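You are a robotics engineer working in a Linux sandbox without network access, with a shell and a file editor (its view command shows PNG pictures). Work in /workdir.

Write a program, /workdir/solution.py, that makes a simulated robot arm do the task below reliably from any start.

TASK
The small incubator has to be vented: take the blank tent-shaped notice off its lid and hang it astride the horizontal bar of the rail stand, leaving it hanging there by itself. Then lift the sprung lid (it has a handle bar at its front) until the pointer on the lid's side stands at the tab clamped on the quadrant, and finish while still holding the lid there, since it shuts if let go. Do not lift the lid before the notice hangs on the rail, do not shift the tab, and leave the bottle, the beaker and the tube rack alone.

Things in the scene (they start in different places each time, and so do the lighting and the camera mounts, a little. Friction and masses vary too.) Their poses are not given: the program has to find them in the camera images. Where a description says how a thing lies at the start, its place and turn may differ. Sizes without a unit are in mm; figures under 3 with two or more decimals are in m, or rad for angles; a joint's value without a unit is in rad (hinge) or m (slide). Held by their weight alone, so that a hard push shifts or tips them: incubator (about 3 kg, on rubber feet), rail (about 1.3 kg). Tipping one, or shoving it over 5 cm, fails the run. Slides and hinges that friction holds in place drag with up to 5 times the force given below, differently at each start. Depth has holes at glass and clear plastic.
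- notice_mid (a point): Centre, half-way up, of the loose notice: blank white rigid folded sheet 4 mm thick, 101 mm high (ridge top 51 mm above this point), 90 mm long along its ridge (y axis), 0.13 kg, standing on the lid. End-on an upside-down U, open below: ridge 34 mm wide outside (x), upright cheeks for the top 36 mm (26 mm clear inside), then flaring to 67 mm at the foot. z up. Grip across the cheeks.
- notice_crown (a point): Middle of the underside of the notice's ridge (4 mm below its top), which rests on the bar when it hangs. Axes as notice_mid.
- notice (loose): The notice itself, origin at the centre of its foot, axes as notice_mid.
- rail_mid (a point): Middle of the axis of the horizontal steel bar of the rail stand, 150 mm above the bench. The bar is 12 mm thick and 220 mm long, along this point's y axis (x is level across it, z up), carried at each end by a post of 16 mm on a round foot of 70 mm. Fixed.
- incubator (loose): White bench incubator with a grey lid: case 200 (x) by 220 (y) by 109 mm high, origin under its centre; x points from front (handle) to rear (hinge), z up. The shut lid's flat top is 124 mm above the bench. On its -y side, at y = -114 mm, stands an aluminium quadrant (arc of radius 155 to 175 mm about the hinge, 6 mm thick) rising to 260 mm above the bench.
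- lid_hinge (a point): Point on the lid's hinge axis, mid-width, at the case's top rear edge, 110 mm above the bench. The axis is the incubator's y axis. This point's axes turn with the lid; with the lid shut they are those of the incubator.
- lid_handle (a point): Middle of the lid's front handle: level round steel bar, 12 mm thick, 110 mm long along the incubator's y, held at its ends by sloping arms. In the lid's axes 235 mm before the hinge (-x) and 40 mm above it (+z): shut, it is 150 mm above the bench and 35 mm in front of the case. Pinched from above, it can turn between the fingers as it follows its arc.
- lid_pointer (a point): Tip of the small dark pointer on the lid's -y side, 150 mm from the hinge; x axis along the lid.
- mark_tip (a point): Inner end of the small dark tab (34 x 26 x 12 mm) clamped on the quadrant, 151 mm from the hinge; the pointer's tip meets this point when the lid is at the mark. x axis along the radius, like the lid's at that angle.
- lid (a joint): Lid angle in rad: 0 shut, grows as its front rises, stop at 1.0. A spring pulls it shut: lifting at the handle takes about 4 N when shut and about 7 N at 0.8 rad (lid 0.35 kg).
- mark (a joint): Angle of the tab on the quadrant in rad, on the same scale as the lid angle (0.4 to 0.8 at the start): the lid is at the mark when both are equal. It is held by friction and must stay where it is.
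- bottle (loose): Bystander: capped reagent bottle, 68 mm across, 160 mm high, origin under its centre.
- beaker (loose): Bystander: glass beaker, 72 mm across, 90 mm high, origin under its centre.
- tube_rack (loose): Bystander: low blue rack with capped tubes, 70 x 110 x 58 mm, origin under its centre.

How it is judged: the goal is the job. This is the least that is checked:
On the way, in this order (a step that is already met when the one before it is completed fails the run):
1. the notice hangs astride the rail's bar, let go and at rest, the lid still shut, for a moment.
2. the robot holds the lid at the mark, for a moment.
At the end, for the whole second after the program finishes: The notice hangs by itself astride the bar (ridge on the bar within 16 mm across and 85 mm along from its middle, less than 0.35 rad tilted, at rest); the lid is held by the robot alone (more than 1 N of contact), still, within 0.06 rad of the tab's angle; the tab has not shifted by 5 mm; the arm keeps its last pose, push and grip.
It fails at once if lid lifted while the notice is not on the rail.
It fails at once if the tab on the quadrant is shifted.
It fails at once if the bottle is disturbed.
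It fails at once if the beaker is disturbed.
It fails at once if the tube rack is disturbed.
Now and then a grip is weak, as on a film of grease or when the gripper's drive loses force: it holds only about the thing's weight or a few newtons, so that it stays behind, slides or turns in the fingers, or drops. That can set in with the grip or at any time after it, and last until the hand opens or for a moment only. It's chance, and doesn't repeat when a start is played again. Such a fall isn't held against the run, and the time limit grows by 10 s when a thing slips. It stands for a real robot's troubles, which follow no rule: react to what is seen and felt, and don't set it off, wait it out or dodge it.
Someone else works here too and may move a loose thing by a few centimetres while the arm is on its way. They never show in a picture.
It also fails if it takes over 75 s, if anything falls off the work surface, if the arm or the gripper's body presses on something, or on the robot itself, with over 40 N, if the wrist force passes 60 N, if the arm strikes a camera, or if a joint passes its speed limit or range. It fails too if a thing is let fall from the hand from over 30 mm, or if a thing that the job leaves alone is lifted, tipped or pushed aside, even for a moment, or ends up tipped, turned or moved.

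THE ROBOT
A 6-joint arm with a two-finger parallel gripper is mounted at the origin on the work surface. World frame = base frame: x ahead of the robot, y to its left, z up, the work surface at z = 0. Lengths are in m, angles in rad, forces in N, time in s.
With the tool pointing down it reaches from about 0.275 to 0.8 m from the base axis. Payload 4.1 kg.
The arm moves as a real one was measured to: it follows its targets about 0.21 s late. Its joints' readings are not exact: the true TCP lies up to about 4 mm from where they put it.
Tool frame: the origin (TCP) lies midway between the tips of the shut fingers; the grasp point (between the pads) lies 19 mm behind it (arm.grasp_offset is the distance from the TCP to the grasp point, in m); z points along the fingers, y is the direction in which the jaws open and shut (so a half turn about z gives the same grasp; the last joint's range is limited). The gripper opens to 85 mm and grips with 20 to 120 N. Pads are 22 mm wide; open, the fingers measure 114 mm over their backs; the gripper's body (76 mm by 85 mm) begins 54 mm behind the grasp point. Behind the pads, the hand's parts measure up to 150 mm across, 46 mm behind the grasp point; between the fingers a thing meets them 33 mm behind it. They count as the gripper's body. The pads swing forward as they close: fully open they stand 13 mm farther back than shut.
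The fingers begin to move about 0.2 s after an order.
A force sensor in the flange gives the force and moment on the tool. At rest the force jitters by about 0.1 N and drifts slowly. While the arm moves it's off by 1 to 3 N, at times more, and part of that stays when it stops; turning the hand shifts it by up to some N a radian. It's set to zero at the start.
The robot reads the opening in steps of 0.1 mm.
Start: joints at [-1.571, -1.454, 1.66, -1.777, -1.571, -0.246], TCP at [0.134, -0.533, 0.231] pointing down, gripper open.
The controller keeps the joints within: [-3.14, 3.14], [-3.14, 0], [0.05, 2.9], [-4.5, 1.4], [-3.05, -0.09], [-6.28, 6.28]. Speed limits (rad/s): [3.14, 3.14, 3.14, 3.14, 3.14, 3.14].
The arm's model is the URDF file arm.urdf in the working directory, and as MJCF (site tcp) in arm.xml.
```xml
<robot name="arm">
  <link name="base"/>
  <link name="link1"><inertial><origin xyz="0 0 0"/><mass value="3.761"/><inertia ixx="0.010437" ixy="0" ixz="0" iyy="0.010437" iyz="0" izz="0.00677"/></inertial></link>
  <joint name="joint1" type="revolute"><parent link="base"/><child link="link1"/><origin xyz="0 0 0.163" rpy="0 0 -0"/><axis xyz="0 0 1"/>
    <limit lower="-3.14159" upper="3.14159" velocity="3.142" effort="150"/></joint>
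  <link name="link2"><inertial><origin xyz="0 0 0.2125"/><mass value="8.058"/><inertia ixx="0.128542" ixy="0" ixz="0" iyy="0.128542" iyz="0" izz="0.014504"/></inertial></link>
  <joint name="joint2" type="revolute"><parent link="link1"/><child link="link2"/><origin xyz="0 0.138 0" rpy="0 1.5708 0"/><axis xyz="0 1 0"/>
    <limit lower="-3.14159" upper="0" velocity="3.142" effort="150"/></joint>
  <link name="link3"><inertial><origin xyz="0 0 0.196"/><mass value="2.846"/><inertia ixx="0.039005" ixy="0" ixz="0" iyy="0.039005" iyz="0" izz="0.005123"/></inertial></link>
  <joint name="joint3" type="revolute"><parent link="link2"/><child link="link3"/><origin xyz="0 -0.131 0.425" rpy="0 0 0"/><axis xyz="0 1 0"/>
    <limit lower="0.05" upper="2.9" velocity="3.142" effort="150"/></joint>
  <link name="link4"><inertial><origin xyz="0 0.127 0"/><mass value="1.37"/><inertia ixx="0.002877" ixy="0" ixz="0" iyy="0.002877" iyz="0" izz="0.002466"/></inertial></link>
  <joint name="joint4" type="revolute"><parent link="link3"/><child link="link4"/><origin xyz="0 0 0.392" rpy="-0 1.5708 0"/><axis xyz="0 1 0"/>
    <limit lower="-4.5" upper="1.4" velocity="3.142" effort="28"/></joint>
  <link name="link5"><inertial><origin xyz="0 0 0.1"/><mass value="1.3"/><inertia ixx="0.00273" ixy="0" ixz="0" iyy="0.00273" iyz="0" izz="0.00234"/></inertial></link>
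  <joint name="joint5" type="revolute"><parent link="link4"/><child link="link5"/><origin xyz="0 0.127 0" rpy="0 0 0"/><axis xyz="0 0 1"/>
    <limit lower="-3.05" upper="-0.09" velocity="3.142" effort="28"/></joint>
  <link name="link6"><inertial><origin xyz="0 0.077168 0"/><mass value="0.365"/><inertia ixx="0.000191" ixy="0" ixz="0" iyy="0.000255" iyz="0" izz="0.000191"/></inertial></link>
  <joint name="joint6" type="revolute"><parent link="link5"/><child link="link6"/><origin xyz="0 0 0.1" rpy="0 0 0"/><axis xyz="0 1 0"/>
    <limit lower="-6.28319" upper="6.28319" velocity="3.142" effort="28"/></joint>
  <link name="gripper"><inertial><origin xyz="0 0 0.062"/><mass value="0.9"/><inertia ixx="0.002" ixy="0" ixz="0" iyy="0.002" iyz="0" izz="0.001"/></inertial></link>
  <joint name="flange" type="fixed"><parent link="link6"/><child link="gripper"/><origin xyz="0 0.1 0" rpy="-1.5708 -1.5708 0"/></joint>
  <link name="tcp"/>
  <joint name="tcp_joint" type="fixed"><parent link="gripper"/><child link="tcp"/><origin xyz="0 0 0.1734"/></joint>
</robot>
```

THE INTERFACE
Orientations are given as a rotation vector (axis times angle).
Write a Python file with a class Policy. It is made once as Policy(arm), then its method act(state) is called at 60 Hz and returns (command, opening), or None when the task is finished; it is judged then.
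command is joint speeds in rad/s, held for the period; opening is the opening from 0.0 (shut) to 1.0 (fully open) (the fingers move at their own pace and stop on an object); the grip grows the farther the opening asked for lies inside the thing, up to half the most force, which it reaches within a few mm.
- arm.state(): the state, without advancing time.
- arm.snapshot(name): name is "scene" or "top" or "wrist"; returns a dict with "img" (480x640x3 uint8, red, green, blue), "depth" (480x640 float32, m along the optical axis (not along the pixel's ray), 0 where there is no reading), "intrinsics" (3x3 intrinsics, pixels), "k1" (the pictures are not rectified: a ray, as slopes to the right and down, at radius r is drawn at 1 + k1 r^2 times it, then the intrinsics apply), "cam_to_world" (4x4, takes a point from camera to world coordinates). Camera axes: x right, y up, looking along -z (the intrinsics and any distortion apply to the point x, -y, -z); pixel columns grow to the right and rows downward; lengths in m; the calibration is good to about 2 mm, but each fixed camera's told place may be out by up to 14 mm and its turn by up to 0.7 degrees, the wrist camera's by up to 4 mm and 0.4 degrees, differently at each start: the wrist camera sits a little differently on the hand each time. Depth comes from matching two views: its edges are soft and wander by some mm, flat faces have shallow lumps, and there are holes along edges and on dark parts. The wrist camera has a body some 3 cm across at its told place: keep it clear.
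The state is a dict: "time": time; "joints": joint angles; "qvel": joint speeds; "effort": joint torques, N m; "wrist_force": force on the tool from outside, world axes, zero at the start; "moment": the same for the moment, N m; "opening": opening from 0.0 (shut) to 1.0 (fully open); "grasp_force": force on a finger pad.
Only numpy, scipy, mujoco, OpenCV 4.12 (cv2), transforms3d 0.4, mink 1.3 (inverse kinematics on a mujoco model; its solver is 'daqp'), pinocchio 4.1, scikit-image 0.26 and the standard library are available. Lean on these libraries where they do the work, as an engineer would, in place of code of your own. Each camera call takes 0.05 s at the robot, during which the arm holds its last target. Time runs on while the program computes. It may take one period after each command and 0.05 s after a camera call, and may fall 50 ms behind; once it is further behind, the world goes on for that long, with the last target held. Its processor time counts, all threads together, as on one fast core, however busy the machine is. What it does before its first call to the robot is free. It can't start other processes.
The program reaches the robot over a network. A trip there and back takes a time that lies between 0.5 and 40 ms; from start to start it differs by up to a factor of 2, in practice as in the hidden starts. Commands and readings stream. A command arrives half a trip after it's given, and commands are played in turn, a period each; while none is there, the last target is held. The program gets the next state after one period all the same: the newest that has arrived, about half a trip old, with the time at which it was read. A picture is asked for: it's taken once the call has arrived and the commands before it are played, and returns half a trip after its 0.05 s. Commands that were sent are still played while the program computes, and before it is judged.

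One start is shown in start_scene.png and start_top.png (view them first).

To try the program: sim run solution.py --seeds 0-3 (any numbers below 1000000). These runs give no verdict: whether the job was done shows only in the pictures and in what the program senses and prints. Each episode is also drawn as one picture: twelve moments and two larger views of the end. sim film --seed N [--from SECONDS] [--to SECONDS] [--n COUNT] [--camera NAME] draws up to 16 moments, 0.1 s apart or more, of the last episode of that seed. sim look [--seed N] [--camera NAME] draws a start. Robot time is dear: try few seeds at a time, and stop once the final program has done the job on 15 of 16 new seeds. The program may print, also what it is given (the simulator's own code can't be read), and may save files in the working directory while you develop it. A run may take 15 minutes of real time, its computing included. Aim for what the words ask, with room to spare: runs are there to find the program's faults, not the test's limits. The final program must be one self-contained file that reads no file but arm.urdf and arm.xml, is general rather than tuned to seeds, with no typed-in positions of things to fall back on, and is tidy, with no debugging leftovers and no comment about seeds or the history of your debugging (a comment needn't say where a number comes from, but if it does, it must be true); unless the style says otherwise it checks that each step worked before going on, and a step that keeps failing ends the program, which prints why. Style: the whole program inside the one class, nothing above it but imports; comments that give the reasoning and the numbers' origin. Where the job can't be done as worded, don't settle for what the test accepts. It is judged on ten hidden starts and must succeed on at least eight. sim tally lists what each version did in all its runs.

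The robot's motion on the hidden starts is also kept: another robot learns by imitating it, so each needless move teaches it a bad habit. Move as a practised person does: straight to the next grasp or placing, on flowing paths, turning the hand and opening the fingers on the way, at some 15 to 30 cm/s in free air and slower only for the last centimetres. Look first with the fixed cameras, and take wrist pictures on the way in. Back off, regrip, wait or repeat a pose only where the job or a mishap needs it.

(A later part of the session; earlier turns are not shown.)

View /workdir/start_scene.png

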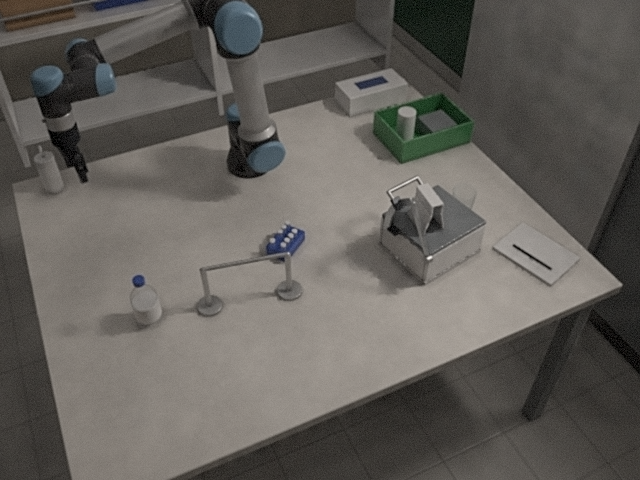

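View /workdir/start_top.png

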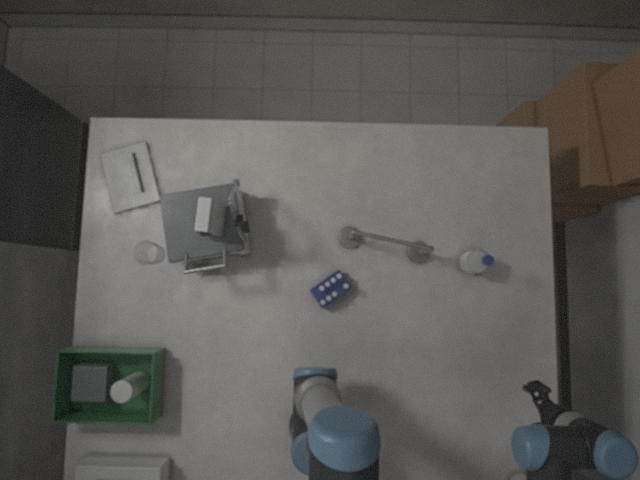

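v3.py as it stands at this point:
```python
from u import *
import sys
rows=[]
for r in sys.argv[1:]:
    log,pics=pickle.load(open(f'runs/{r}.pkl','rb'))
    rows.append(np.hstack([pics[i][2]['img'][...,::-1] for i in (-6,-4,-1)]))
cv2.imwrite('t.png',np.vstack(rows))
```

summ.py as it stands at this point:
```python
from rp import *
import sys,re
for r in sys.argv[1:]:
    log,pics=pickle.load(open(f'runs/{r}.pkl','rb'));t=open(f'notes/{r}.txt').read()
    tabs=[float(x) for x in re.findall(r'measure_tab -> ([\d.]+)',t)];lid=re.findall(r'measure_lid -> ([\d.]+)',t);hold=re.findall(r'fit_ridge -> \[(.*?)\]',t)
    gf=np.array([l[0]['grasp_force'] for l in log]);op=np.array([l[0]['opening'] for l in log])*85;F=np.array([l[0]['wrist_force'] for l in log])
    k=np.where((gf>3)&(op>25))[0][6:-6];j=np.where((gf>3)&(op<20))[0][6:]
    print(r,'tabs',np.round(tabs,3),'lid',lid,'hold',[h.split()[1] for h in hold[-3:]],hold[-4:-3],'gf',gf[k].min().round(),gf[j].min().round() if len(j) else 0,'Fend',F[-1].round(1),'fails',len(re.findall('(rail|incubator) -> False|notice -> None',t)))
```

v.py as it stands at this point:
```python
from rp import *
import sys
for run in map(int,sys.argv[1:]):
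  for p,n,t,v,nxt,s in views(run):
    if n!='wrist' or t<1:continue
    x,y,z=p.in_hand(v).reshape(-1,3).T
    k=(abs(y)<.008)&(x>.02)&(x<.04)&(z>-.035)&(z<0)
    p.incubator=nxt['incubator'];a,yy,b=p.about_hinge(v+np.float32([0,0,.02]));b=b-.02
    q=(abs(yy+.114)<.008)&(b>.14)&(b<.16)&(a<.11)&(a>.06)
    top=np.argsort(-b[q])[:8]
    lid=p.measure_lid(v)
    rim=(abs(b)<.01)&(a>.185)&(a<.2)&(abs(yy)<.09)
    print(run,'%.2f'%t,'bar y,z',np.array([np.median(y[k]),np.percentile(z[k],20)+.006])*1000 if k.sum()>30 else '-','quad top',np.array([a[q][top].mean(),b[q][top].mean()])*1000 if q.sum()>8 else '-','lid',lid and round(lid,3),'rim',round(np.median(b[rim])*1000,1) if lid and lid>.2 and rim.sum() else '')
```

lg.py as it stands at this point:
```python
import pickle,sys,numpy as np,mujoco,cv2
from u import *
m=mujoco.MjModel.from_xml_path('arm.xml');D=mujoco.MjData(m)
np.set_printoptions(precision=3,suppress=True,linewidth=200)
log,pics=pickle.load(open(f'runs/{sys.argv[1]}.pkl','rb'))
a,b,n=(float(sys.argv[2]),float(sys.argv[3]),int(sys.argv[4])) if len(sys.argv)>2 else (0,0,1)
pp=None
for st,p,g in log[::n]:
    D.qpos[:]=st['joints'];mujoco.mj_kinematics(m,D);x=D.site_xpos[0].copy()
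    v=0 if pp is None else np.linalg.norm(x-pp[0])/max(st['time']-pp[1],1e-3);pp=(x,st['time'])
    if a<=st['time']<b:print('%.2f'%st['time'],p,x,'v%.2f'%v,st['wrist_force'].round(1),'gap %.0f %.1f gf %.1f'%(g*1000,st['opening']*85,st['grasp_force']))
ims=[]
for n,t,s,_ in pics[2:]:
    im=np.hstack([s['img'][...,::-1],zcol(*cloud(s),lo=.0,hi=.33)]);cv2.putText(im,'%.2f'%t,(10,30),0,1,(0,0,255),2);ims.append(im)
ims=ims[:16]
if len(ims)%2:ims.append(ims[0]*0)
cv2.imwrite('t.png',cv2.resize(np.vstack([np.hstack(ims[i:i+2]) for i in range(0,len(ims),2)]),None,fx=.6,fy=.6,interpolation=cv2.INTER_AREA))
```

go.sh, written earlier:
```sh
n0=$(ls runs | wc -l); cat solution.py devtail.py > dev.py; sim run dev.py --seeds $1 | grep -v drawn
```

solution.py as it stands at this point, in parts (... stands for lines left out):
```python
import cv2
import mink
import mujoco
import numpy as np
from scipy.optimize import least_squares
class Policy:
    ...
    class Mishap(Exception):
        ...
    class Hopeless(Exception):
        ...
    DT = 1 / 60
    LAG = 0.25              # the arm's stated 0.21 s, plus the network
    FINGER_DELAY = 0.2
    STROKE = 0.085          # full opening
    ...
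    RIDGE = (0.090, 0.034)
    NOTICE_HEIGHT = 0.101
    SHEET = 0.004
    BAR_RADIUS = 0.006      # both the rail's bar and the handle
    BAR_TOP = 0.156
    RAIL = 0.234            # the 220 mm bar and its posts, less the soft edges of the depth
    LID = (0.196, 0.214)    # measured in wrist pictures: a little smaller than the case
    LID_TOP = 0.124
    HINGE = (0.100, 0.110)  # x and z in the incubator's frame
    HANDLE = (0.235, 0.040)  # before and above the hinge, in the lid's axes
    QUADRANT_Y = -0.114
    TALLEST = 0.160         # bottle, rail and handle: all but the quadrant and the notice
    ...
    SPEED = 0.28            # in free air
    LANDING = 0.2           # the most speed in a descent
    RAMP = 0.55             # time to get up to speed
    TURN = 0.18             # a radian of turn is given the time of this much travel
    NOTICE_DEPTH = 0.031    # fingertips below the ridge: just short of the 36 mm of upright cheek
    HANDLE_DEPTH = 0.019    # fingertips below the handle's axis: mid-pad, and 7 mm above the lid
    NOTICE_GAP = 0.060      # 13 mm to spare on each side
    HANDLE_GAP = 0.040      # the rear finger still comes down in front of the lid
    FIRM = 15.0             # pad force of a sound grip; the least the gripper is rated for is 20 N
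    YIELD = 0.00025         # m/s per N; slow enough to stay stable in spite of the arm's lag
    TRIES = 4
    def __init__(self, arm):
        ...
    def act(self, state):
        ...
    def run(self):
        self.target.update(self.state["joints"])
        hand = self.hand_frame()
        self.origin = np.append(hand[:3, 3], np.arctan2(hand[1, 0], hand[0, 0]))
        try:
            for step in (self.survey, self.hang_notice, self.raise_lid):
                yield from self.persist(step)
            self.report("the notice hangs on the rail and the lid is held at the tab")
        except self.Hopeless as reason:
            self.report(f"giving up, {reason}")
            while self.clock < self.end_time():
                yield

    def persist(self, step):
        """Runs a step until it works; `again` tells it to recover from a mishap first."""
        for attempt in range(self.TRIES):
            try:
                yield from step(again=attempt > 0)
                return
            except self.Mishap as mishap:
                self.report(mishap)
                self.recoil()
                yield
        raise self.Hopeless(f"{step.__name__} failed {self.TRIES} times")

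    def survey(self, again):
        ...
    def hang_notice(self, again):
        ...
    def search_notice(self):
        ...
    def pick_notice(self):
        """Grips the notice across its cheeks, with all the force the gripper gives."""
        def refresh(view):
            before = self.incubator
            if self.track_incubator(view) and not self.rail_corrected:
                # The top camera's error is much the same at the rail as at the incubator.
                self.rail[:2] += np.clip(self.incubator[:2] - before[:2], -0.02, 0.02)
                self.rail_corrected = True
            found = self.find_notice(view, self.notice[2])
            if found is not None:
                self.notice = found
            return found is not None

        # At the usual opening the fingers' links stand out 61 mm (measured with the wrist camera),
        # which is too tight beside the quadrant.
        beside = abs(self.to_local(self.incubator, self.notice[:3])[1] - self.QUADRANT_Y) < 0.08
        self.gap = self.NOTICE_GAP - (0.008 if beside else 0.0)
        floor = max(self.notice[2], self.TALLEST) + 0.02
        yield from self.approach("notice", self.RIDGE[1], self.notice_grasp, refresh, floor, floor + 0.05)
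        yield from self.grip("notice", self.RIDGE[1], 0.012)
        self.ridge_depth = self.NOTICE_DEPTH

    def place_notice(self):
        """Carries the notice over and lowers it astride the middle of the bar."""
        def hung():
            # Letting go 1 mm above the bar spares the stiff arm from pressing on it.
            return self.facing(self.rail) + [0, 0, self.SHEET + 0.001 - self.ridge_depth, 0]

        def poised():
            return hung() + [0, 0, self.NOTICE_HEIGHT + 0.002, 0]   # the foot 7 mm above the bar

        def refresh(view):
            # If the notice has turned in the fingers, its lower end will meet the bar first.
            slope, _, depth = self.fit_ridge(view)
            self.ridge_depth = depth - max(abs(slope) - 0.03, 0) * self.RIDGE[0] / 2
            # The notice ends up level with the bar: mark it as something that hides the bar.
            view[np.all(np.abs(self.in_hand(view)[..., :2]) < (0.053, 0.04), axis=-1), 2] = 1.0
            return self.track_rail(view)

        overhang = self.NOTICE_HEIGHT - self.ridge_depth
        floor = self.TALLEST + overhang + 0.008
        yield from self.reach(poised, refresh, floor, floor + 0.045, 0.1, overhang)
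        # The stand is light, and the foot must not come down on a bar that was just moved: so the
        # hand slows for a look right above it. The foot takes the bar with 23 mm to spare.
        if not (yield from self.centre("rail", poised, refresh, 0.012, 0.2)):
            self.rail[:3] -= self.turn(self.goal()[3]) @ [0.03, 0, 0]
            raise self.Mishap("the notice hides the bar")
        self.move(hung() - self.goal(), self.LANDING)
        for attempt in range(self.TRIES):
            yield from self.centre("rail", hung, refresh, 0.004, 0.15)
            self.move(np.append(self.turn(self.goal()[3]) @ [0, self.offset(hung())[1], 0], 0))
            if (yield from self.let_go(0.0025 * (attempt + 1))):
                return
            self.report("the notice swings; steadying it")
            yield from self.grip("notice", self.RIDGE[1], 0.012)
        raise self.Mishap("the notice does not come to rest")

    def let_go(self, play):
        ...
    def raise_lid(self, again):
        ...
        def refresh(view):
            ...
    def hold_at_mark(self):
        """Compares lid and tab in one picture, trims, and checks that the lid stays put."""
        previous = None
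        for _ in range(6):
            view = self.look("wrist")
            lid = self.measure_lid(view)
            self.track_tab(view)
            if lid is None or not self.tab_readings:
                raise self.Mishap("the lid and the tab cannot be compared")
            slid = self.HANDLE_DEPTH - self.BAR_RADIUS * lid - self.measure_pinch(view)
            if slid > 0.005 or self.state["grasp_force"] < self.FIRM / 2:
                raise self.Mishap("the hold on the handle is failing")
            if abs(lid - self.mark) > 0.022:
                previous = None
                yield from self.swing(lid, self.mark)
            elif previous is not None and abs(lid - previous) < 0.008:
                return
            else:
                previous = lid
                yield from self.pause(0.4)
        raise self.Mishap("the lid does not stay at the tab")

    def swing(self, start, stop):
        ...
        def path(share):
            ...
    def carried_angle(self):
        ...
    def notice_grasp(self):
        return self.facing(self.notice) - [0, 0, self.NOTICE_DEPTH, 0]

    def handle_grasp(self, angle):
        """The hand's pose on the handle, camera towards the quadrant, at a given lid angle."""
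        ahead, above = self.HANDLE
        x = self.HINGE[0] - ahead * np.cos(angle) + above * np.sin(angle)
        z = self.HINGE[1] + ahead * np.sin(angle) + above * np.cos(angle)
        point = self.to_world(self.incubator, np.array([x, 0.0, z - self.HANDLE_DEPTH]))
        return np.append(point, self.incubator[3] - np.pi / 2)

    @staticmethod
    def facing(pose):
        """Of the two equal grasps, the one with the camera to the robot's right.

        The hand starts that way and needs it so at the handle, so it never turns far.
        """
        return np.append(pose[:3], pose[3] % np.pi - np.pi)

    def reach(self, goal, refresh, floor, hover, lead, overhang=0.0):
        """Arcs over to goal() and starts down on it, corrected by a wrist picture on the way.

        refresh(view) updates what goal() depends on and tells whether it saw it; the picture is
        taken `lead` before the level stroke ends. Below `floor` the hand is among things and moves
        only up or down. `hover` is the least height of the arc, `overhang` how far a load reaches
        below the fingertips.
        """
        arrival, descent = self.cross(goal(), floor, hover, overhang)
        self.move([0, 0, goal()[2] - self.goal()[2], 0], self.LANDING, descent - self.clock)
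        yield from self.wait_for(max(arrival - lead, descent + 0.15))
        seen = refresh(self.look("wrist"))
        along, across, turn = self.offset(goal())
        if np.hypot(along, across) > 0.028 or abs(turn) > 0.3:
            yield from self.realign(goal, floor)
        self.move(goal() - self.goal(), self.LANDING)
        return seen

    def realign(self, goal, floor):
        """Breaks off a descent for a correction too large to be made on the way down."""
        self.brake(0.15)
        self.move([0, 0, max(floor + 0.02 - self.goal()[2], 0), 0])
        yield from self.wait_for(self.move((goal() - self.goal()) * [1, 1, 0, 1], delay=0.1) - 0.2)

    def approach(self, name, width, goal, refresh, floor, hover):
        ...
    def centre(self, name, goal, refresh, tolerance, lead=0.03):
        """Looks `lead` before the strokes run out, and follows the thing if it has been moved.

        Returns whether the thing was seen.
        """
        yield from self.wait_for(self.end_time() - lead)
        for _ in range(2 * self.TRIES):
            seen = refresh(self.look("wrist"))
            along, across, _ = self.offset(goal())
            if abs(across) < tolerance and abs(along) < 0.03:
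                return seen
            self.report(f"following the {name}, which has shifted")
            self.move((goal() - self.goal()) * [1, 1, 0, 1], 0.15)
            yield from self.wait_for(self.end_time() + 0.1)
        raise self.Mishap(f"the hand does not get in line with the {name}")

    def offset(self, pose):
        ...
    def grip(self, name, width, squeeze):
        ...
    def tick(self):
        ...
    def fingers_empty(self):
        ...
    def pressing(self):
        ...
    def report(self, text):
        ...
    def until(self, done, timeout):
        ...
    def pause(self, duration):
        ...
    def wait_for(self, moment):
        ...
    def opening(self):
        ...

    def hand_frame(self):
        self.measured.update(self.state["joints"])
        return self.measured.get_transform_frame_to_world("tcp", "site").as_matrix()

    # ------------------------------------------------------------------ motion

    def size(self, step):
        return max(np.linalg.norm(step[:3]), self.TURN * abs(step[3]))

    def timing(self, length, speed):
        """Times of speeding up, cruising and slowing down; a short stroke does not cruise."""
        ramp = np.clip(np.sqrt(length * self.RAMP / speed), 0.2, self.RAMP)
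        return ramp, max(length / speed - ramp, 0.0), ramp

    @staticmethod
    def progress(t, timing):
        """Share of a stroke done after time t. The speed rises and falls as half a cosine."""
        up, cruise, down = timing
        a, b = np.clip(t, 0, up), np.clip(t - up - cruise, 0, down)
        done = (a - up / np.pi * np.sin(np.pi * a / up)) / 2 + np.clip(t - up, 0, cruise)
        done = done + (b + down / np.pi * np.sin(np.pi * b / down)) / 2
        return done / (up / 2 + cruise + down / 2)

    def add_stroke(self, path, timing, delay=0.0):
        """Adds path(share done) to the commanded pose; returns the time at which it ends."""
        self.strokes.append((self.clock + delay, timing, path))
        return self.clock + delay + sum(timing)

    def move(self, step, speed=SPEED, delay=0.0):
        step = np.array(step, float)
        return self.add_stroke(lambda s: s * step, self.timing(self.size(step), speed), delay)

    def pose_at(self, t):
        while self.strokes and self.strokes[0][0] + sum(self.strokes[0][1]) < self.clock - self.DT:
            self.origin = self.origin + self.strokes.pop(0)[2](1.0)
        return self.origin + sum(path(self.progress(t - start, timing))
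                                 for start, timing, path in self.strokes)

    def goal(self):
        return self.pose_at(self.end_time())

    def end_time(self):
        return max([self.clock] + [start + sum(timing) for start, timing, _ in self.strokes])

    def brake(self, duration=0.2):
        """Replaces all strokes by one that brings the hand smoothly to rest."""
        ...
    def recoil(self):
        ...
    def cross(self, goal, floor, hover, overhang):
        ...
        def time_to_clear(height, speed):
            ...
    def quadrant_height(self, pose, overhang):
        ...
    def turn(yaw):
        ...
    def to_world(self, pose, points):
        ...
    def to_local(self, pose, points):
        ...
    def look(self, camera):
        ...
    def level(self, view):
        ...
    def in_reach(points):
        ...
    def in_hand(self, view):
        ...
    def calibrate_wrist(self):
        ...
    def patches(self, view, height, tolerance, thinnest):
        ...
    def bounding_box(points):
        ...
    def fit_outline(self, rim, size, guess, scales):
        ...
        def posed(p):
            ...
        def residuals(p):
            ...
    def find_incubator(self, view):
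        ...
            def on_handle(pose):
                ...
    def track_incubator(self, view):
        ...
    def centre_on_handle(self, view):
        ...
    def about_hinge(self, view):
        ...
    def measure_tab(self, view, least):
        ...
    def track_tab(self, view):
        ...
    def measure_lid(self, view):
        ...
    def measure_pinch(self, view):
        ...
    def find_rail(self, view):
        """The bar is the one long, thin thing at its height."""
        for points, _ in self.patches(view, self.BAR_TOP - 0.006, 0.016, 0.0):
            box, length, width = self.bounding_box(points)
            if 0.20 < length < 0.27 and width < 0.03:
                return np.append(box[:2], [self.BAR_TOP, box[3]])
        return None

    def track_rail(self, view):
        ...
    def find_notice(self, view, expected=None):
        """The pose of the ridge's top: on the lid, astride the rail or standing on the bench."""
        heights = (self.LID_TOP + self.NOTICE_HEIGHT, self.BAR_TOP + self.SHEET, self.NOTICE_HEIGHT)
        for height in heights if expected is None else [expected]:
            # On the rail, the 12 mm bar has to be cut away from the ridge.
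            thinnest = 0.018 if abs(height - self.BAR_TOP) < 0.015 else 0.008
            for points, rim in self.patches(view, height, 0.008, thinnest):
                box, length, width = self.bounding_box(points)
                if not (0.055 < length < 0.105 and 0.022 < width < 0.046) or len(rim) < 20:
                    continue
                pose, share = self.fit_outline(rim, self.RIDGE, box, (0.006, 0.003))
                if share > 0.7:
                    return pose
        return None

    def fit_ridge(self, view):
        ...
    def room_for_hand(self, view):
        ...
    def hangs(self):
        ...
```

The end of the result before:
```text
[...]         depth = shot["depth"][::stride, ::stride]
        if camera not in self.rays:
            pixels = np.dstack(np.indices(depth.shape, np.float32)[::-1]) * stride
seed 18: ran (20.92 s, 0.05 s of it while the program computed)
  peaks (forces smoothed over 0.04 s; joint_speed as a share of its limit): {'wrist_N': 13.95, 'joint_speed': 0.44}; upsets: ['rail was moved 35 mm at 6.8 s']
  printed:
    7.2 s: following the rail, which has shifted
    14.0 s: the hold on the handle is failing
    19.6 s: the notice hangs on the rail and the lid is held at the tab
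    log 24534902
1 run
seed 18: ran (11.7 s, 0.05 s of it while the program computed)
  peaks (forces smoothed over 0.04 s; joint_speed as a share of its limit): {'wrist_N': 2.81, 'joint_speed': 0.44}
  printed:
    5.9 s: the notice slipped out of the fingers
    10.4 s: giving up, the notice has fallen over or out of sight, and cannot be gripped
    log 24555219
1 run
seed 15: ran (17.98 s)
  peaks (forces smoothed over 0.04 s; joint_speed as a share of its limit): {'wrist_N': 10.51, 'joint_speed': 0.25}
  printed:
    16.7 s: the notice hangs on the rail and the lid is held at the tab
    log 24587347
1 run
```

```bash
cd /workdir; python v3.py 24555219; python summ.py 24534902 24587347; python v.py 24534902 | tail -8 | cut -c1-130
```

View /workdir/t.png

```text
24534902 tabs [0.435 0.426 0.426 0.427] lid ['0.38', '0.4215', '0.4237'] hold ['0.0041', '0.0027', '0.0043'] ['0.0014 0.0002 0.0308'] gf 28.0 4.0 Fend [ 0.7  1.3 -7.4] fails 0
24587347 tabs [0.815 0.8   0.798 0.813 0.808 0.813 0.814] lid ['0.7956', '0.7985'] hold ['0.0175', '0.0064', '0.0057'] ['-0.0082  0.0021  0.0308'] gf 27.0 29.0 Fend [-2.8  1.7 -8.4] fails 0
24534902 11.47 bar y,z - quad top - lid 0.001 rim 
24534902 12.04 bar y,z [ 0.0211 -9.9108] quad top - lid 0.001 rim 
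24534902 13.96 bar y,z [-0.3735 -5.1284] quad top - lid 0.38 rim -0.2
24534902 16.28 bar y,z - quad top - lid 0.001 rim 
24534902 16.53 bar y,z - quad top - lid 0.001 rim 
24534902 17.13 bar y,z [ -0.5327 -10.2682] quad top - lid 0.001 rim 
24534902 19.05 bar y,z [ -0.6969 -17.0589] quad top - lid 0.421 rim -0.5
24534902 19.52 bar y,z [ -0.1727 -16.9669] quad top - lid 0.424 rim -0.5
```

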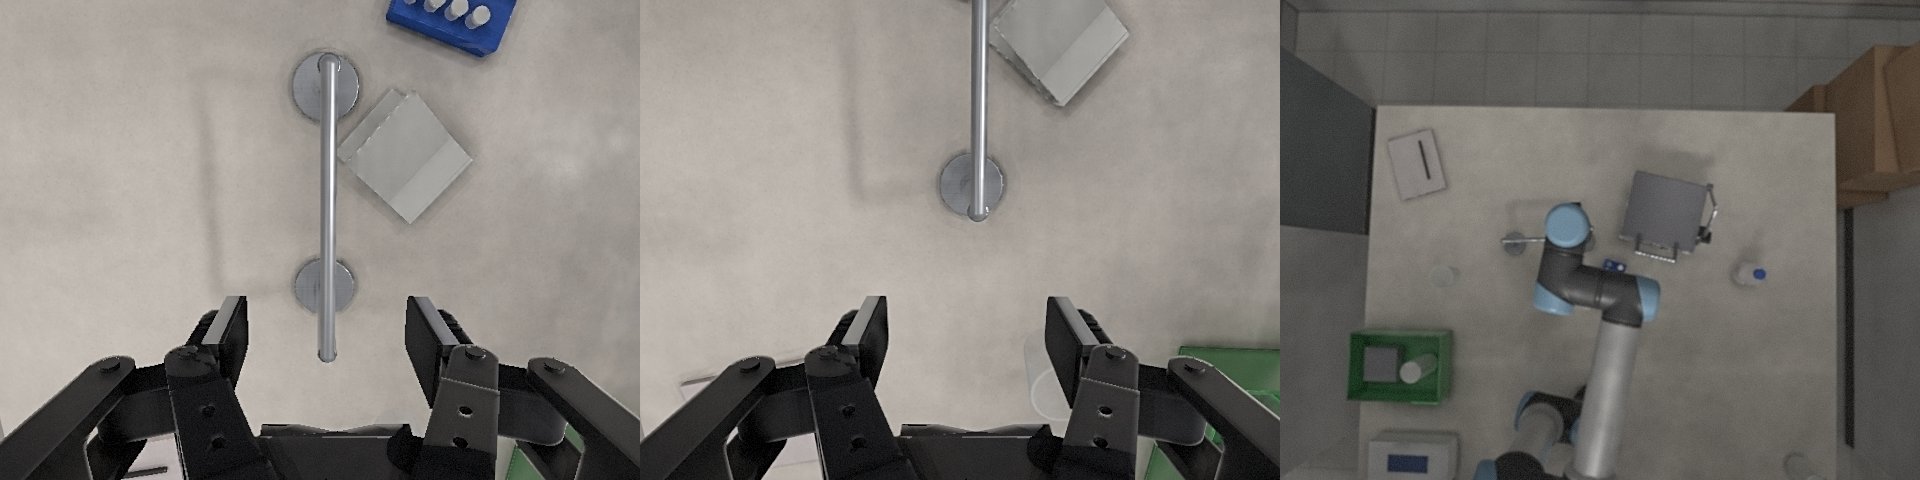

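```bash
cd /workdir; python - <<'E'
s=open('solution.py').read()
def rep(a,b):
    global s
    assert s.count(a)==1,(s.count(a),a)
    s=s.replace(a,b)
a=s.index("    @staticmethod\n    def facing");b=s.index("    def reach(")
s=s[:a]+'''    @staticmethod
    def facing(pose, near=-np.pi / 2):
        """Of a thing's two equal headings, the one nearest `near`.

        The default puts the wrist camera to the robot's right. The hand starts that way and needs
        it so at the handle, so it never turns far.
        """
        return np.append(pose[:3], near + (pose[3] - near + np.pi / 2) % np.pi - np.pi / 2)

'''+s[b:]
rep("return self.facing(self.notice) - [0,","return self.notice - [0,")
rep("return self.facing(self.rail) + [0,","return self.rail + [0,")
rep("                self.notice = found\n","                self.notice = self.facing(found, self.notice[3])\n")
rep("return np.append(box[:2], [self.BAR_TOP, box[3]])","return self.facing(np.append(box[:2], [self.BAR_TOP, box[3]]))")
rep("""                if share > 0.7:
                    return pose""","""                if share > 0.7:
                    return self.facing(pose)""")
rep("""            self.report("the notice hangs on the rail and the lid is held at the tab")
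""","")
rep("""            elif previous is not None and abs(lid - previous) < 0.008:
""","""            elif previous is not None and abs(lid - previous) < 0.008:
                self.report(f"holding the lid at {lid:.3f} rad; the tab is at {self.mark:.3f} rad")
""")
rep("""            if (yield from self.let_go(0.0025 * (attempt + 1))):
""","""            if (yield from self.let_go(0.0025 * (attempt + 1))):
                self.report("the notice hangs at rest on the bar")
""")
rep("""        yield from self.approach("notice", self.RIDGE[1], self.notice_grasp, refresh, floor, floor + 0.05)
        yield from self.grip("notice", self.RIDGE[1], 0.012)""","""        width = self.RIDGE[1]
        yield from self.approach("notice", width, self.notice_grasp, refresh, floor, floor + 0.05)
        yield from self.grip("notice", width, 0.012)""")
rep("""        yield from self.wait_for(self.move((goal() - self.goal()) * [1, 1, 0, 1], delay=0.1) - 0.2)
""","""        arrival = self.move((goal() - self.goal()) * [1, 1, 0, 1], delay=0.1)
        yield from self.wait_for(arrival - 0.2)
""")
rep("    def size(self, step):\n",'    def size(self, step):\n        """The length by which a stroke is timed: its travel, or its turn if that takes longer."""\n')
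rep("    def goal(self):\n",'    def goal(self):\n        """Where the hand will be once all strokes are done."""\n')
rep("    def pose_at(self, t):\n",'    def pose_at(self, t):\n        """The commanded pose at a time. Strokes that are over are folded into the origin."""\n')
open('solution.py','w').write(s)
E
sim run solution.py --seeds 100-107
```

```text
seed 100: ran (16.18 s, 0.06 s of it while the program computed)
  peaks (forces smoothed over 0.04 s; joint_speed as a share of its limit): {'wrist_N': 13.08, 'joint_speed': 0.33}
  printed:
    9.2 s: the notice hangs at rest on the bar
    14.9 s: holding the lid at 0.546 rad; the tab is at 0.551 rad
seed 101: ran (15.43 s, 0.06 s of it while the program computed)
  peaks (forces smoothed over 0.04 s; joint_speed as a share of its limit): {'wrist_N': 13.33, 'joint_speed': 0.31}
  printed:
    8.4 s: the notice hangs at rest on the bar
    14.1 s: holding the lid at 0.520 rad; the tab is at 0.522 rad
seed 102: ran (18.82 s, 0.06 s of it while the program computed)
  peaks (forces smoothed over 0.04 s; joint_speed as a share of its limit): {'wrist_N': 14.22, 'joint_speed': 0.36}; upsets: ['rail was moved 26 mm at 7.1 s']
  printed:
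    8.0 s: following the rail, which has shifted
    8.3 s: the hand has met an obstacle
    11.9 s: the notice hangs at rest on the bar
    17.5 s: holding the lid at 0.447 rad; the tab is at 0.449 rad
seed 103: ran (15.55 s, 0.05 s of it while the program computed)
  peaks (forces smoothed over 0.04 s; joint_speed as a share of its limit): {'wrist_N': 12.79, 'joint_speed': 0.34}; upsets: ['rail was moved 18 mm at 6.2 s']
  printed:
    8.4 s: the notice hangs at rest on the bar
    14.2 s: holding the lid at 0.571 rad; the tab is at 0.575 rad
seed 104: ran (16.42 s, 0.05 s of it while the program computed)
  peaks (forces smoothed over 0.04 s; joint_speed as a share of its limit): {'wrist_N': 12.99, 'joint_speed': 0.23}
  printed:
    9.6 s: the notice hangs at rest on the bar
    15.1 s: holding the lid at 0.452 rad; the tab is at 0.453 rad
seed 105: ran (18.01 s, 0.05 s of it while the program computed)
  peaks (forces smoothed over 0.04 s; joint_speed as a share of its limit): {'wrist_N': 12.42, 'joint_speed': 0.26}; upsets: ['rail was moved 29 mm at 9.0 s']
  printed:
    10.6 s: the notice hangs at rest on the bar
    16.7 s: holding the lid at 0.571 rad; the tab is at 0.581 rad
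seed 106: ran (15.71 s, 0.06 s of it while the program computed)
  peaks (forces smoothed over 0.04 s; joint_speed as a share of its limit): {'wrist_N': 11.52, 'joint_speed': 0.44}
  printed:
    8.4 s: the notice hangs at rest on the bar
    14.4 s: holding the lid at 0.452 rad; the tab is at 0.453 rad
seed 107: ran (16.51 s)
  peaks (forces smoothed over 0.04 s; joint_speed as a share of its limit): {'wrist_N': 14.16, 'joint_speed': 0.31}
  printed:
    9.6 s: the notice hangs at rest on the bar
    15.2 s: holding the lid at 0.519 rad; the tab is at 0.522 rad
seed 100 drawn, picture: /workdir/pics/film_56_100.png
seed 101 drawn, picture: /workdir/pics/film_56_101.png
seed 102 drawn, picture: /workdir/pics/film_56_102.png
seed 103 drawn, picture: /workdir/pics/film_56_103.png
seed 104 drawn, picture: /workdir/pics/film_56_104.png
seed 105 drawn, picture: /workdir/pics/film_56_105.png
seed 106 drawn, picture: /workdir/pics/film_56_106.png
seed 107 drawn, picture: /workdir/pics/film_56_107.png
8 run
```

```bash
cd /workdir; sim film --seed 102 --from 6.9 --to 9.0 --n 16 --camera wrist; sh go.sh 102; r=$(ls -t runs | head -1); r=${r%.pkl}; grep -E "rail|ridge" notes/$r.txt; python lg.py $r 6.5 9 4
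```

```text
picture: /workdir/pics/part_1_102.png
seed 102: ran (18.74 s)
  peaks (forces smoothed over 0.04 s; joint_speed as a share of its limit): {'wrist_N': 14.63, 'joint_speed': 0.36}; upsets: ['rail was moved 26 mm at 7.0 s']
  printed:
    8.0 s: following the rail, which has shifted
    8.3 s: the hand has met an obstacle
    11.9 s: the notice hangs at rest on the bar
    17.4 s: holding the lid at 0.445 rad; the tab is at 0.449 rad
    log 24714543
1 run
   [0.05] find_rail -> [ 0.6612 -0.1794  0.156  -1.5189]  (4 ms)
   [6.72] fit_ridge -> [-0.0039  0.0021  0.031 ]  (0 ms)
   [6.72] track_rail -> True [ 0.6455 -0.1859  0.1496 -1.5219] (0 ms)
   [7.00] fit_ridge -> [-0.0137  0.0068  0.0311]  (0 ms)
   [7.00] track_rail -> True [ 0.6463 -0.1874  0.1499 -1.5244] (0 ms)
   [7.97] fit_ridge -> [-0.0102  0.0057  0.0311]  (0 ms)
   [7.97] track_rail -> True [ 0.6403 -0.1877  0.1528 -1.5249] (4 ms)
   [9.30] fit_ridge -> [-0.0011  0.0117  0.0282]  (0 ms)
   [9.30] track_rail -> True [ 0.6244 -0.1787  0.1498 -1.5285] (0 ms)
   [9.77] fit_ridge -> [ 0.0019 -0.008   0.0281]  (0 ms)
   [9.77] track_rail -> True [ 0.6243 -0.1784  0.1497 -1.5287] (0 ms)
   [10.74] fit_ridge -> [0.0012 0.0062 0.0281]  (0 ms)
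   [10.74] track_rail -> True [ 0.6243 -0.1784  0.15   -1.5259] (0 ms)
   [11.66] fit_ridge -> [-0.0188  0.0115  0.0281]  (0 ms)
   [11.78] fit_ridge -> [-0.0162  0.0116  0.028 ]  (0 ms)
   [11.89] fit_ridge -> [-0.0088  0.0125  0.0279]  (0 ms)
6.53 [ 0.646 -0.182  0.276 -1.539] [ 0.635 -0.141  0.318] v0.31 [ 2.1 -2.6 -1.6] gap 22 33.1 gf 60.8
6.59 [ 0.647 -0.187  0.263 -1.526] [ 0.639 -0.155  0.305] v0.29 [ 0.9 -0.9 -0.7] gap 22 33.1 gf 60.8
6.66 [ 0.648 -0.189  0.253 -1.52 ] [ 0.642 -0.166  0.292] v0.26 [ 1.1 -0.9 -1.2] gap 22 33.1 gf 60.8
6.78 [ 0.648 -0.189  0.244 -1.519] [ 0.646 -0.18   0.271] v0.22 [-0.1  1.5 -1.8] gap 22 33.1 gf 60.8
6.84 [ 0.648 -0.189  0.237 -1.519] [ 0.647 -0.184  0.262] v0.15 [-0.  -0.3 -1.1] gap 22 33.1 gf 60.8
6.91 [ 0.647 -0.188  0.232 -1.52 ] [ 0.647 -0.186  0.254] v0.13 [-0.8 -0.2 -0.3] gap 22 33.1 gf 60.8
7.03 [ 0.646 -0.187  0.228 -1.521] [ 0.647 -0.187  0.241] v0.11 [-0.   0.8 -3.1] gap 22 33.1 gf 60.8
7.10 [ 0.646 -0.186  0.226 -1.522] [ 0.647 -0.187  0.236] v0.07 [ 0.9 -0.1 -1.1] gap 22 33.1 gf 60.8
7.17 [ 0.646 -0.186  0.223 -1.522] [ 0.647 -0.187  0.233] v0.06 [-0.3  0.4 -1.5] gap 22 33.1 gf 60.8
7.23 [ 0.646 -0.186  0.219 -1.522] [ 0.646 -0.187  0.23 ] v0.05 [ 0.1  0.7 -1.2] gap 22 33.1 gf 60.8
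7.30 [ 0.646 -0.186  0.212 -1.522] [ 0.646 -0.186  0.227] v0.04 [-0.1 -0.1 -1.7] gap 22 33.1 gf 60.8
7.37 [ 0.646 -0.186  0.202 -1.523] [ 0.646 -0.186  0.223] v0.06 [-0.1  0.7 -1. ] gap 22 33.1 gf 60.8
7.43 [ 0.646 -0.186  0.191 -1.523] [ 0.646 -0.186  0.218] v0.08 [ 0.6  0.9 -0.9] gap 22 33.1 gf 60.8
7.50 [ 0.646 -0.187  0.178 -1.523] [ 0.646 -0.186  0.211] v0.10 [-3.4 -0.3  0.1] gap 22 33.1 gf 60.9
7.57 [ 0.646 -0.187  0.165 -1.523] [ 0.646 -0.187  0.202] v0.13 [-3.9 -0.1  0.5] gap 22 33.1 gf 61.0
7.63 [ 0.646 -0.187  0.153 -1.524] [ 0.646 -0.187  0.192] v0.16 [-1.6  1.   0.4] gap 22 33.1 gf 61.0
7.70 [ 0.646 -0.187  0.143 -1.524] [ 0.646 -0.187  0.181] v0.17 [-2.2  0.2 -1.5] gap 22 33.1 gf 61.0
7.77 [ 0.646 -0.187  0.135 -1.524] [ 0.646 -0.187  0.169] v0.17 [-2.5  0.9 -1.7] gap 22 33.1 gf 60.9
7.83 [ 0.646 -0.187  0.129 -1.524] [ 0.646 -0.187  0.158] v0.17 [-1.6  0.6 -0.6] gap 22 33.1 gf 60.9
7.90 [ 0.646 -0.187  0.126 -1.524] [ 0.646 -0.187  0.148] v0.15 [-1.4  0.7 -2.1] gap 22 33.1 gf 60.8
8.02 [ 0.646 -0.187  0.124 -1.524] [ 0.646 -0.187  0.135] v0.11 [-2.3  0.1 -1.8] gap 22 33.1 gf 60.8
8.08 [ 0.645 -0.187  0.124 -1.525] [ 0.646 -0.187  0.131] v0.07 [-3.3 -0.6 -2.4] gap 22 33.1 gf 60.8
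8.15 [ 0.643 -0.188  0.124 -1.525] [ 0.646 -0.187  0.128] v0.04 [-2.2 -0.8 -1.1] gap 22 33.1 gf 60.8
8.22 [ 0.641 -0.188  0.124 -1.525] [ 0.645 -0.187  0.126] v0.03 [-3.6  1.9 10.4] gap 22 33.1 gf 62.3
8.28 [ 0.642 -0.188  0.124 -1.525] [ 0.645 -0.187  0.126] v0.01 [-3.5  3.1 13.3] gap 22 33.1 gf 62.3
8.35 [ 0.646 -0.187  0.127 -1.525] [ 0.644 -0.188  0.126] v0.02 [-4.8  2.8 14.6] gap 22 33.1 gf 62.5
8.42 [ 0.645 -0.187  0.129 -1.525] [ 0.643 -0.187  0.126] v0.00 [-3.8  2.   8.9] gap 22 33.1 gf 62.3
8.48 [ 0.643 -0.188  0.134 -1.525] [ 0.644 -0.187  0.126] v0.01 [-2.3  0.7  0.5] gap 22 33.1 gf 61.3
8.55 [ 0.641 -0.188  0.142 -1.525] [ 0.644 -0.187  0.127] v0.01 [-2.  -0.1 -3.2] gap 22 33.1 gf 60.9
8.62 [ 0.64  -0.188  0.153 -1.525] [ 0.643 -0.187  0.13 ] v0.04 [-2.  -0.  -2.4] gap 22 33.1 gf 60.9
8.68 [ 0.64  -0.188  0.168 -1.525] [ 0.642 -0.187  0.135] v0.08 [-3.5  0.7 -3.4] gap 22 33.1 gf 60.9
8.75 [ 0.64  -0.188  0.185 -1.525] [ 0.641 -0.188  0.143] v0.12 [-1.8  0.1 -3.2] gap 22 33.1 gf 60.8
8.82 [ 0.64  -0.188  0.204 -1.525] [ 0.641 -0.188  0.153] v0.16 [-2.2 -0.1 -4.3] gap 22 33.1 gf 60.7
8.88 [ 0.64  -0.188  0.222 -1.525] [ 0.641 -0.188  0.167] v0.20 [-2.3  1.3 -2.2] gap 22 33.1 gf 60.7
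8.95 [ 0.64  -0.188  0.239 -1.525] [ 0.641 -0.188  0.182] v0.23 [-3.3 -0.2 -0.7] gap 22 33.1 gf 60.7
```

View /workdir/pics/part_1_102.png

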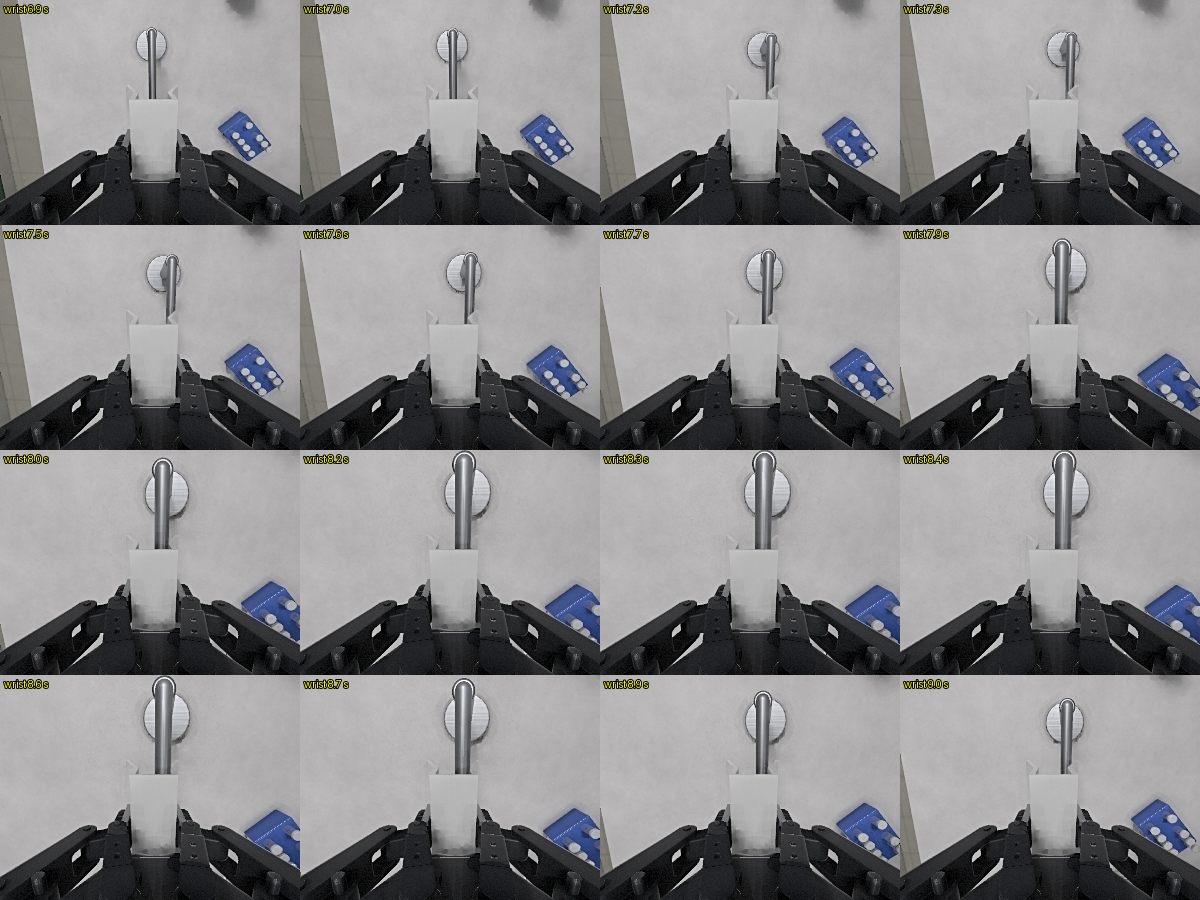

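```bash
cd /workdir; python - <<'E'
s=open('solution.py').read()
def rep(a,b):
    global s
    assert s.count(a)==1,(s.count(a),a)
    s=s.replace(a,b)
a=s.index("        # The stand is light, and");b=s.index("        for attempt in range(self.TRIES):\n            yield from self.centre(\"rail\", hung")
s=s[:a]+'''        # The stand is light, and the foot must not come down on a bar that was just moved. So the
        # hand slows right above it, and looks before and as the foot gets level with it. The foot
        # takes the bar with 23 mm to spare; half of that is allowed.
        for _ in range(self.TRIES):
            if not (yield from self.centre("rail", poised, refresh, 0.012, 0.2)):
                self.rail[:3] -= self.turn(self.goal()[3]) @ [0.03, 0, 0]   # stand farther back
                raise self.Mishap("the notice hides the bar")
            self.move(hung() - self.goal(), self.LANDING)
            yield from self.pause(0.22)
            refresh(self.look("wrist"))
            if abs(self.offset(hung())[1]) < 0.012:
                break
            self.report("the rail is not where it was last seen")
            yield from self.realign(poised, floor)
            self.move(poised() - self.goal(), self.LANDING)
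        else:
            raise self.Mishap("the rail does not stay put")
        self.move(hung() - self.goal(), self.LANDING)
'''+s[b:]
rep("""            self.move(np.append(self.turn(self.goal()[3]) @ [0, self.offset(hung())[1], 0], 0))
""","""            _, across, rise = self.to_local(self.goal(), hung()[:3])
            self.move(np.append(self.turn(self.goal()[3]) @ [0, across, rise], 0))
""")
rep("self.move((goal() - self.goal()) * [1, 1, 0, 1], 0.15)","self.move(goal() - self.goal(), 0.15)")
open('solution.py','w').write(s)
E
sim run solution.py --seeds 102 | grep -v drawn; sh go.sh 9; r=$(ls -t runs | head -1); r=${r%.pkl}; grep -E "rail|ridge" notes/$r.txt; python lg.py $r 5.5 10.5 6
```

```text
seed 102: ran (17.11 s)
  peaks (forces smoothed over 0.04 s; joint_speed as a share of its limit): {'wrist_N': 14.2, 'joint_speed': 0.36}; upsets: ['rail was moved 26 mm at 7.0 s']
  printed:
    7.3 s: the rail is not where it was last seen
    10.3 s: the notice hangs at rest on the bar
    15.8 s: holding the lid at 0.447 rad; the tab is at 0.448 rad
1 run
seed 9: ran (17.74 s)
  peaks (forces smoothed over 0.04 s; joint_speed as a share of its limit): {'wrist_N': 10.78, 'joint_speed': 0.19}; upsets: ['rail was moved 22 mm at 7.3 s']
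  printed:
    7.5 s: following the rail, which has shifted
    8.1 s: following the rail, which has shifted
    9.8 s: the notice hangs at rest on the bar
    16.4 s: holding the lid at 0.818 rad; the tab is at 0.824 rad
    log 24810686
1 run
   [0.05] find_rail -> [ 0.5843  0.265   0.156  -1.2548]  (4 ms)
   [6.22] fit_ridge -> [0.0003 0.0027 0.0307]  (0 ms)
   [6.22] track_rail -> True [ 0.5669  0.2575  0.1553 -1.2426] (0 ms)
   [6.49] fit_ridge -> [0.0009 0.0009 0.0307]  (0 ms)
   [6.49] track_rail -> True [ 0.5662  0.2578  0.1554 -1.233 ] (0 ms)
   [6.78] fit_ridge -> [-0.0032 -0.0043  0.0307]  (1 ms)
   [6.78] track_rail -> True [ 0.5658  0.2577  0.1552 -1.231 ] (0 ms)
   [7.51] fit_ridge -> [-0.0009 -0.0006  0.0307]  (0 ms)
   [7.51] track_rail -> True [ 0.5594  0.2554  0.1564 -1.2311] (0 ms)
   [8.07] fit_ridge -> [0.0036 0.0036 0.0306]  (2 ms)
   [8.07] track_rail -> True [ 0.5548  0.2538  0.1554 -1.2349] (4 ms)
   [8.63] fit_ridge -> [-0.003   0.0018  0.0308]  (0 ms)
   [8.63] track_rail -> True [ 0.5549  0.2538  0.1555 -1.2355] (4 ms)
   [9.55] fit_ridge -> [-0.0024  0.0088  0.0296]  (1 ms)
   [9.67] fit_ridge -> [0.0015 0.0116 0.0295]  (0 ms)
   [9.78] fit_ridge -> [0.003  0.0101 0.0295]  (0 ms)
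5.56 [ 0.568  0.137  0.283 -1.263] [0.567 0.075 0.283] v0.28 [ 0.5 -0.2 -2.1] gap 22 33.0 gf 61.3
5.66 [ 0.57   0.165  0.283 -1.261] [0.568 0.103 0.283] v0.28 [-1.1 -1.2 -2.1] gap 22 33.0 gf 61.3
5.76 [ 0.571  0.193  0.283 -1.259] [0.569 0.13  0.283] v0.28 [ 0.5 -1.  -1.2] gap 22 33.0 gf 61.3
5.86 [ 0.572  0.218  0.282 -1.257] [0.57  0.158 0.283] v0.28 [ 0.9  0.1 -3. ] gap 22 33.0 gf 61.3
5.96 [ 0.573  0.238  0.278 -1.256] [0.572 0.186 0.283] v0.27 [ 0.9  0.2 -2.1] gap 22 33.0 gf 61.3
6.06 [ 0.573  0.25   0.268 -1.255] [0.573 0.21  0.281] v0.25 [ 1.4  0.3 -1.9] gap 22 33.0 gf 61.3
6.16 [ 0.574  0.255  0.254 -1.255] [0.573 0.23  0.276] v0.20 [ 0.9  0.4 -2.2] gap 22 33.0 gf 61.3
6.31 [ 0.573  0.256  0.242 -1.254] [0.574 0.247 0.263] v0.14 [ 0.   1.  -1.1] gap 22 33.0 gf 61.3
6.41 [ 0.57   0.256  0.235 -1.249] [0.574 0.252 0.254] v0.10 [-0.3  0.8 -2.5] gap 22 33.0 gf 61.3
6.56 [ 0.568  0.257  0.232 -1.244] [0.572 0.255 0.241] v0.09 [ 0.6  1.3 -2.6] gap 22 33.0 gf 61.3
6.66 [ 0.567  0.258  0.229 -1.242] [0.57  0.256 0.237] v0.05 [-0.2  0.9 -1.7] gap 22 33.0 gf 61.3
6.81 [ 0.567  0.258  0.222 -1.242] [0.568 0.257 0.231] v0.04 [-0.2  0.  -1.4] gap 22 33.0 gf 61.3
6.91 [ 0.567  0.258  0.208 -1.24 ] [0.567 0.257 0.227] v0.04 [ 0.2  0.  -1.2] gap 22 33.0 gf 61.3
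7.01 [ 0.566  0.258  0.19  -1.237] [0.567 0.258 0.22 ] v0.07 [-0.7  0.5 -0.7] gap 22 33.0 gf 61.3
7.11 [ 0.566  0.258  0.171 -1.235] [0.567 0.258 0.208] v0.12 [ 0.7 -0.4 -2.5] gap 22 33.0 gf 61.3
7.21 [ 0.566  0.258  0.154 -1.233] [0.567 0.258 0.192] v0.16 [ 0.8 -0.7 -1.1] gap 22 33.0 gf 61.3
7.31 [ 0.566  0.258  0.14  -1.232] [0.566 0.258 0.174] v0.17 [-3.2 -1.9  0. ] gap 22 33.0 gf 61.5
7.41 [ 0.566  0.258  0.133 -1.231] [0.566 0.258 0.158] v0.16 [-3.  -0.9 -0.2] gap 22 33.0 gf 61.5
7.56 [ 0.566  0.258  0.13  -1.231] [0.566 0.258 0.141] v0.12 [-3.6 -0.8 -1.7] gap 22 33.0 gf 61.3
7.66 [ 0.564  0.257  0.13  -1.231] [0.566 0.258 0.135] v0.06 [-3.2 -1.1 -1. ] gap 22 33.0 gf 61.3
7.76 [ 0.561  0.256  0.13  -1.231] [0.565 0.257 0.132] v0.03 [-2.3 -0.4 -1.3] gap 22 33.0 gf 61.3
7.86 [ 0.559  0.255  0.131 -1.231] [0.563 0.257 0.131] v0.02 [-2.3 -0.9 -2.5] gap 22 33.0 gf 61.3
7.96 [ 0.559  0.255  0.131 -1.231] [0.561 0.256 0.13 ] v0.02 [-1.8 -0.3 -2. ] gap 22 33.0 gf 61.2
8.11 [ 0.559  0.255  0.131 -1.231] [0.56  0.256 0.131] v0.01 [-0.1  0.1 -2. ] gap 22 33.0 gf 61.2
8.21 [ 0.558  0.255  0.13  -1.232] [0.56  0.256 0.131] v0.00 [ 0.2 -0.1 -1.8] gap 22 33.0 gf 61.2
8.31 [ 0.556  0.254  0.13  -1.234] [0.559 0.255 0.13 ] v0.01 [ 0.1  0.4 -1.3] gap 22 33.0 gf 61.2
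8.41 [ 0.555  0.254  0.13  -1.235] [0.558 0.255 0.13 ] v0.01 [-0.3  0.3 -2.5] gap 22 33.0 gf 61.2
8.51 [ 0.555  0.254  0.13  -1.235] [0.556 0.254 0.13 ] v0.02 [ 0.   0.1 -1.8] gap 22 33.0 gf 61.2
8.67 [ 0.555  0.254  0.13  -1.235] [0.555 0.254 0.13 ] v0.01 [ 0.1  0.5 -2.1] gap 33 33.0 gf 61.2
8.77 [ 0.555  0.254  0.13  -1.235] [0.555 0.254 0.13 ] v0.00 [-0.   0.7 -1.9] gap 34 33.0 gf 61.2
8.87 [ 0.555  0.254  0.13  -1.235] [0.555 0.254 0.13 ] v0.00 [ 0.1  0.4 -2.2] gap 34 33.0 gf 61.2
8.97 [ 0.555  0.254  0.13  -1.235] [0.555 0.254 0.13 ] v0.00 [ 0.3  0.4 -1.9] gap 35 33.6 gf 16.7
9.07 [ 0.555  0.254  0.13  -1.235] [0.555 0.254 0.13 ] v0.00 [ 0.   0.3 -0.2] gap 35 34.0 gf 0.0
9.17 [ 0.555  0.254  0.13  -1.235] [0.555 0.254 0.13 ] v0.00 [0.  0.4 0.2] gap 36 34.6 gf 0.0
9.27 [ 0.555  0.254  0.13  -1.235] [0.555 0.254 0.13 ] v0.00 [ 0.1  0.3 -0.3] gap 36 35.1 gf 0.0
9.37 [ 0.555  0.254  0.13  -1.235] [0.555 0.254 0.13 ] v0.00 [ 0.3  0.3 -0.1] gap 60 35.6 gf 0.0
9.47 [ 0.555  0.254  0.13  -1.235] [0.555 0.254 0.13 ] v0.00 [ 0.2  0.5 -0.2] gap 60 36.0 gf 0.0
9.62 [ 0.555  0.254  0.13  -1.235] [0.555 0.254 0.13 ] v0.00 [0.2 0.6 0.2] gap 60 44.7 gf 0.0
9.82 [ 0.555  0.254  0.13  -1.235] [0.555 0.254 0.13 ] v0.00 [0.1 0.2 0.1] gap 60 60.0 gf 0.0
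9.92 [ 0.555  0.254  0.132 -1.235] [0.555 0.254 0.13 ] v0.00 [ 0.2  0.1 -0.3] gap 60 60.0 gf 0.0
10.02 [ 0.555  0.254  0.141 -1.235] [0.555 0.254 0.13 ] v0.01 [ 0.3  0.4 -1.1] gap 60 60.0 gf 0.0
10.12 [ 0.555  0.254  0.157 -1.235] [0.555 0.254 0.134] v0.03 [-0.2 -0.1 -1. ] gap 60 60.0 gf 0.0
10.22 [ 0.554  0.25   0.18  -1.236] [0.555 0.254 0.142] v0.08 [-0.5  1.4 -1.4] gap 60 60.0 gf 0.0
10.32 [ 0.551  0.24   0.207 -1.239] [0.555 0.253 0.157] v0.15 [ 1.   0.7 -0.5] gap 60 60.0 gf 0.0
10.42 [ 0.547  0.222  0.233 -1.245] [0.554 0.248 0.178] v0.21 [ 1.3  0.3 -2.2] gap 60 60.0 gf 0.0
```

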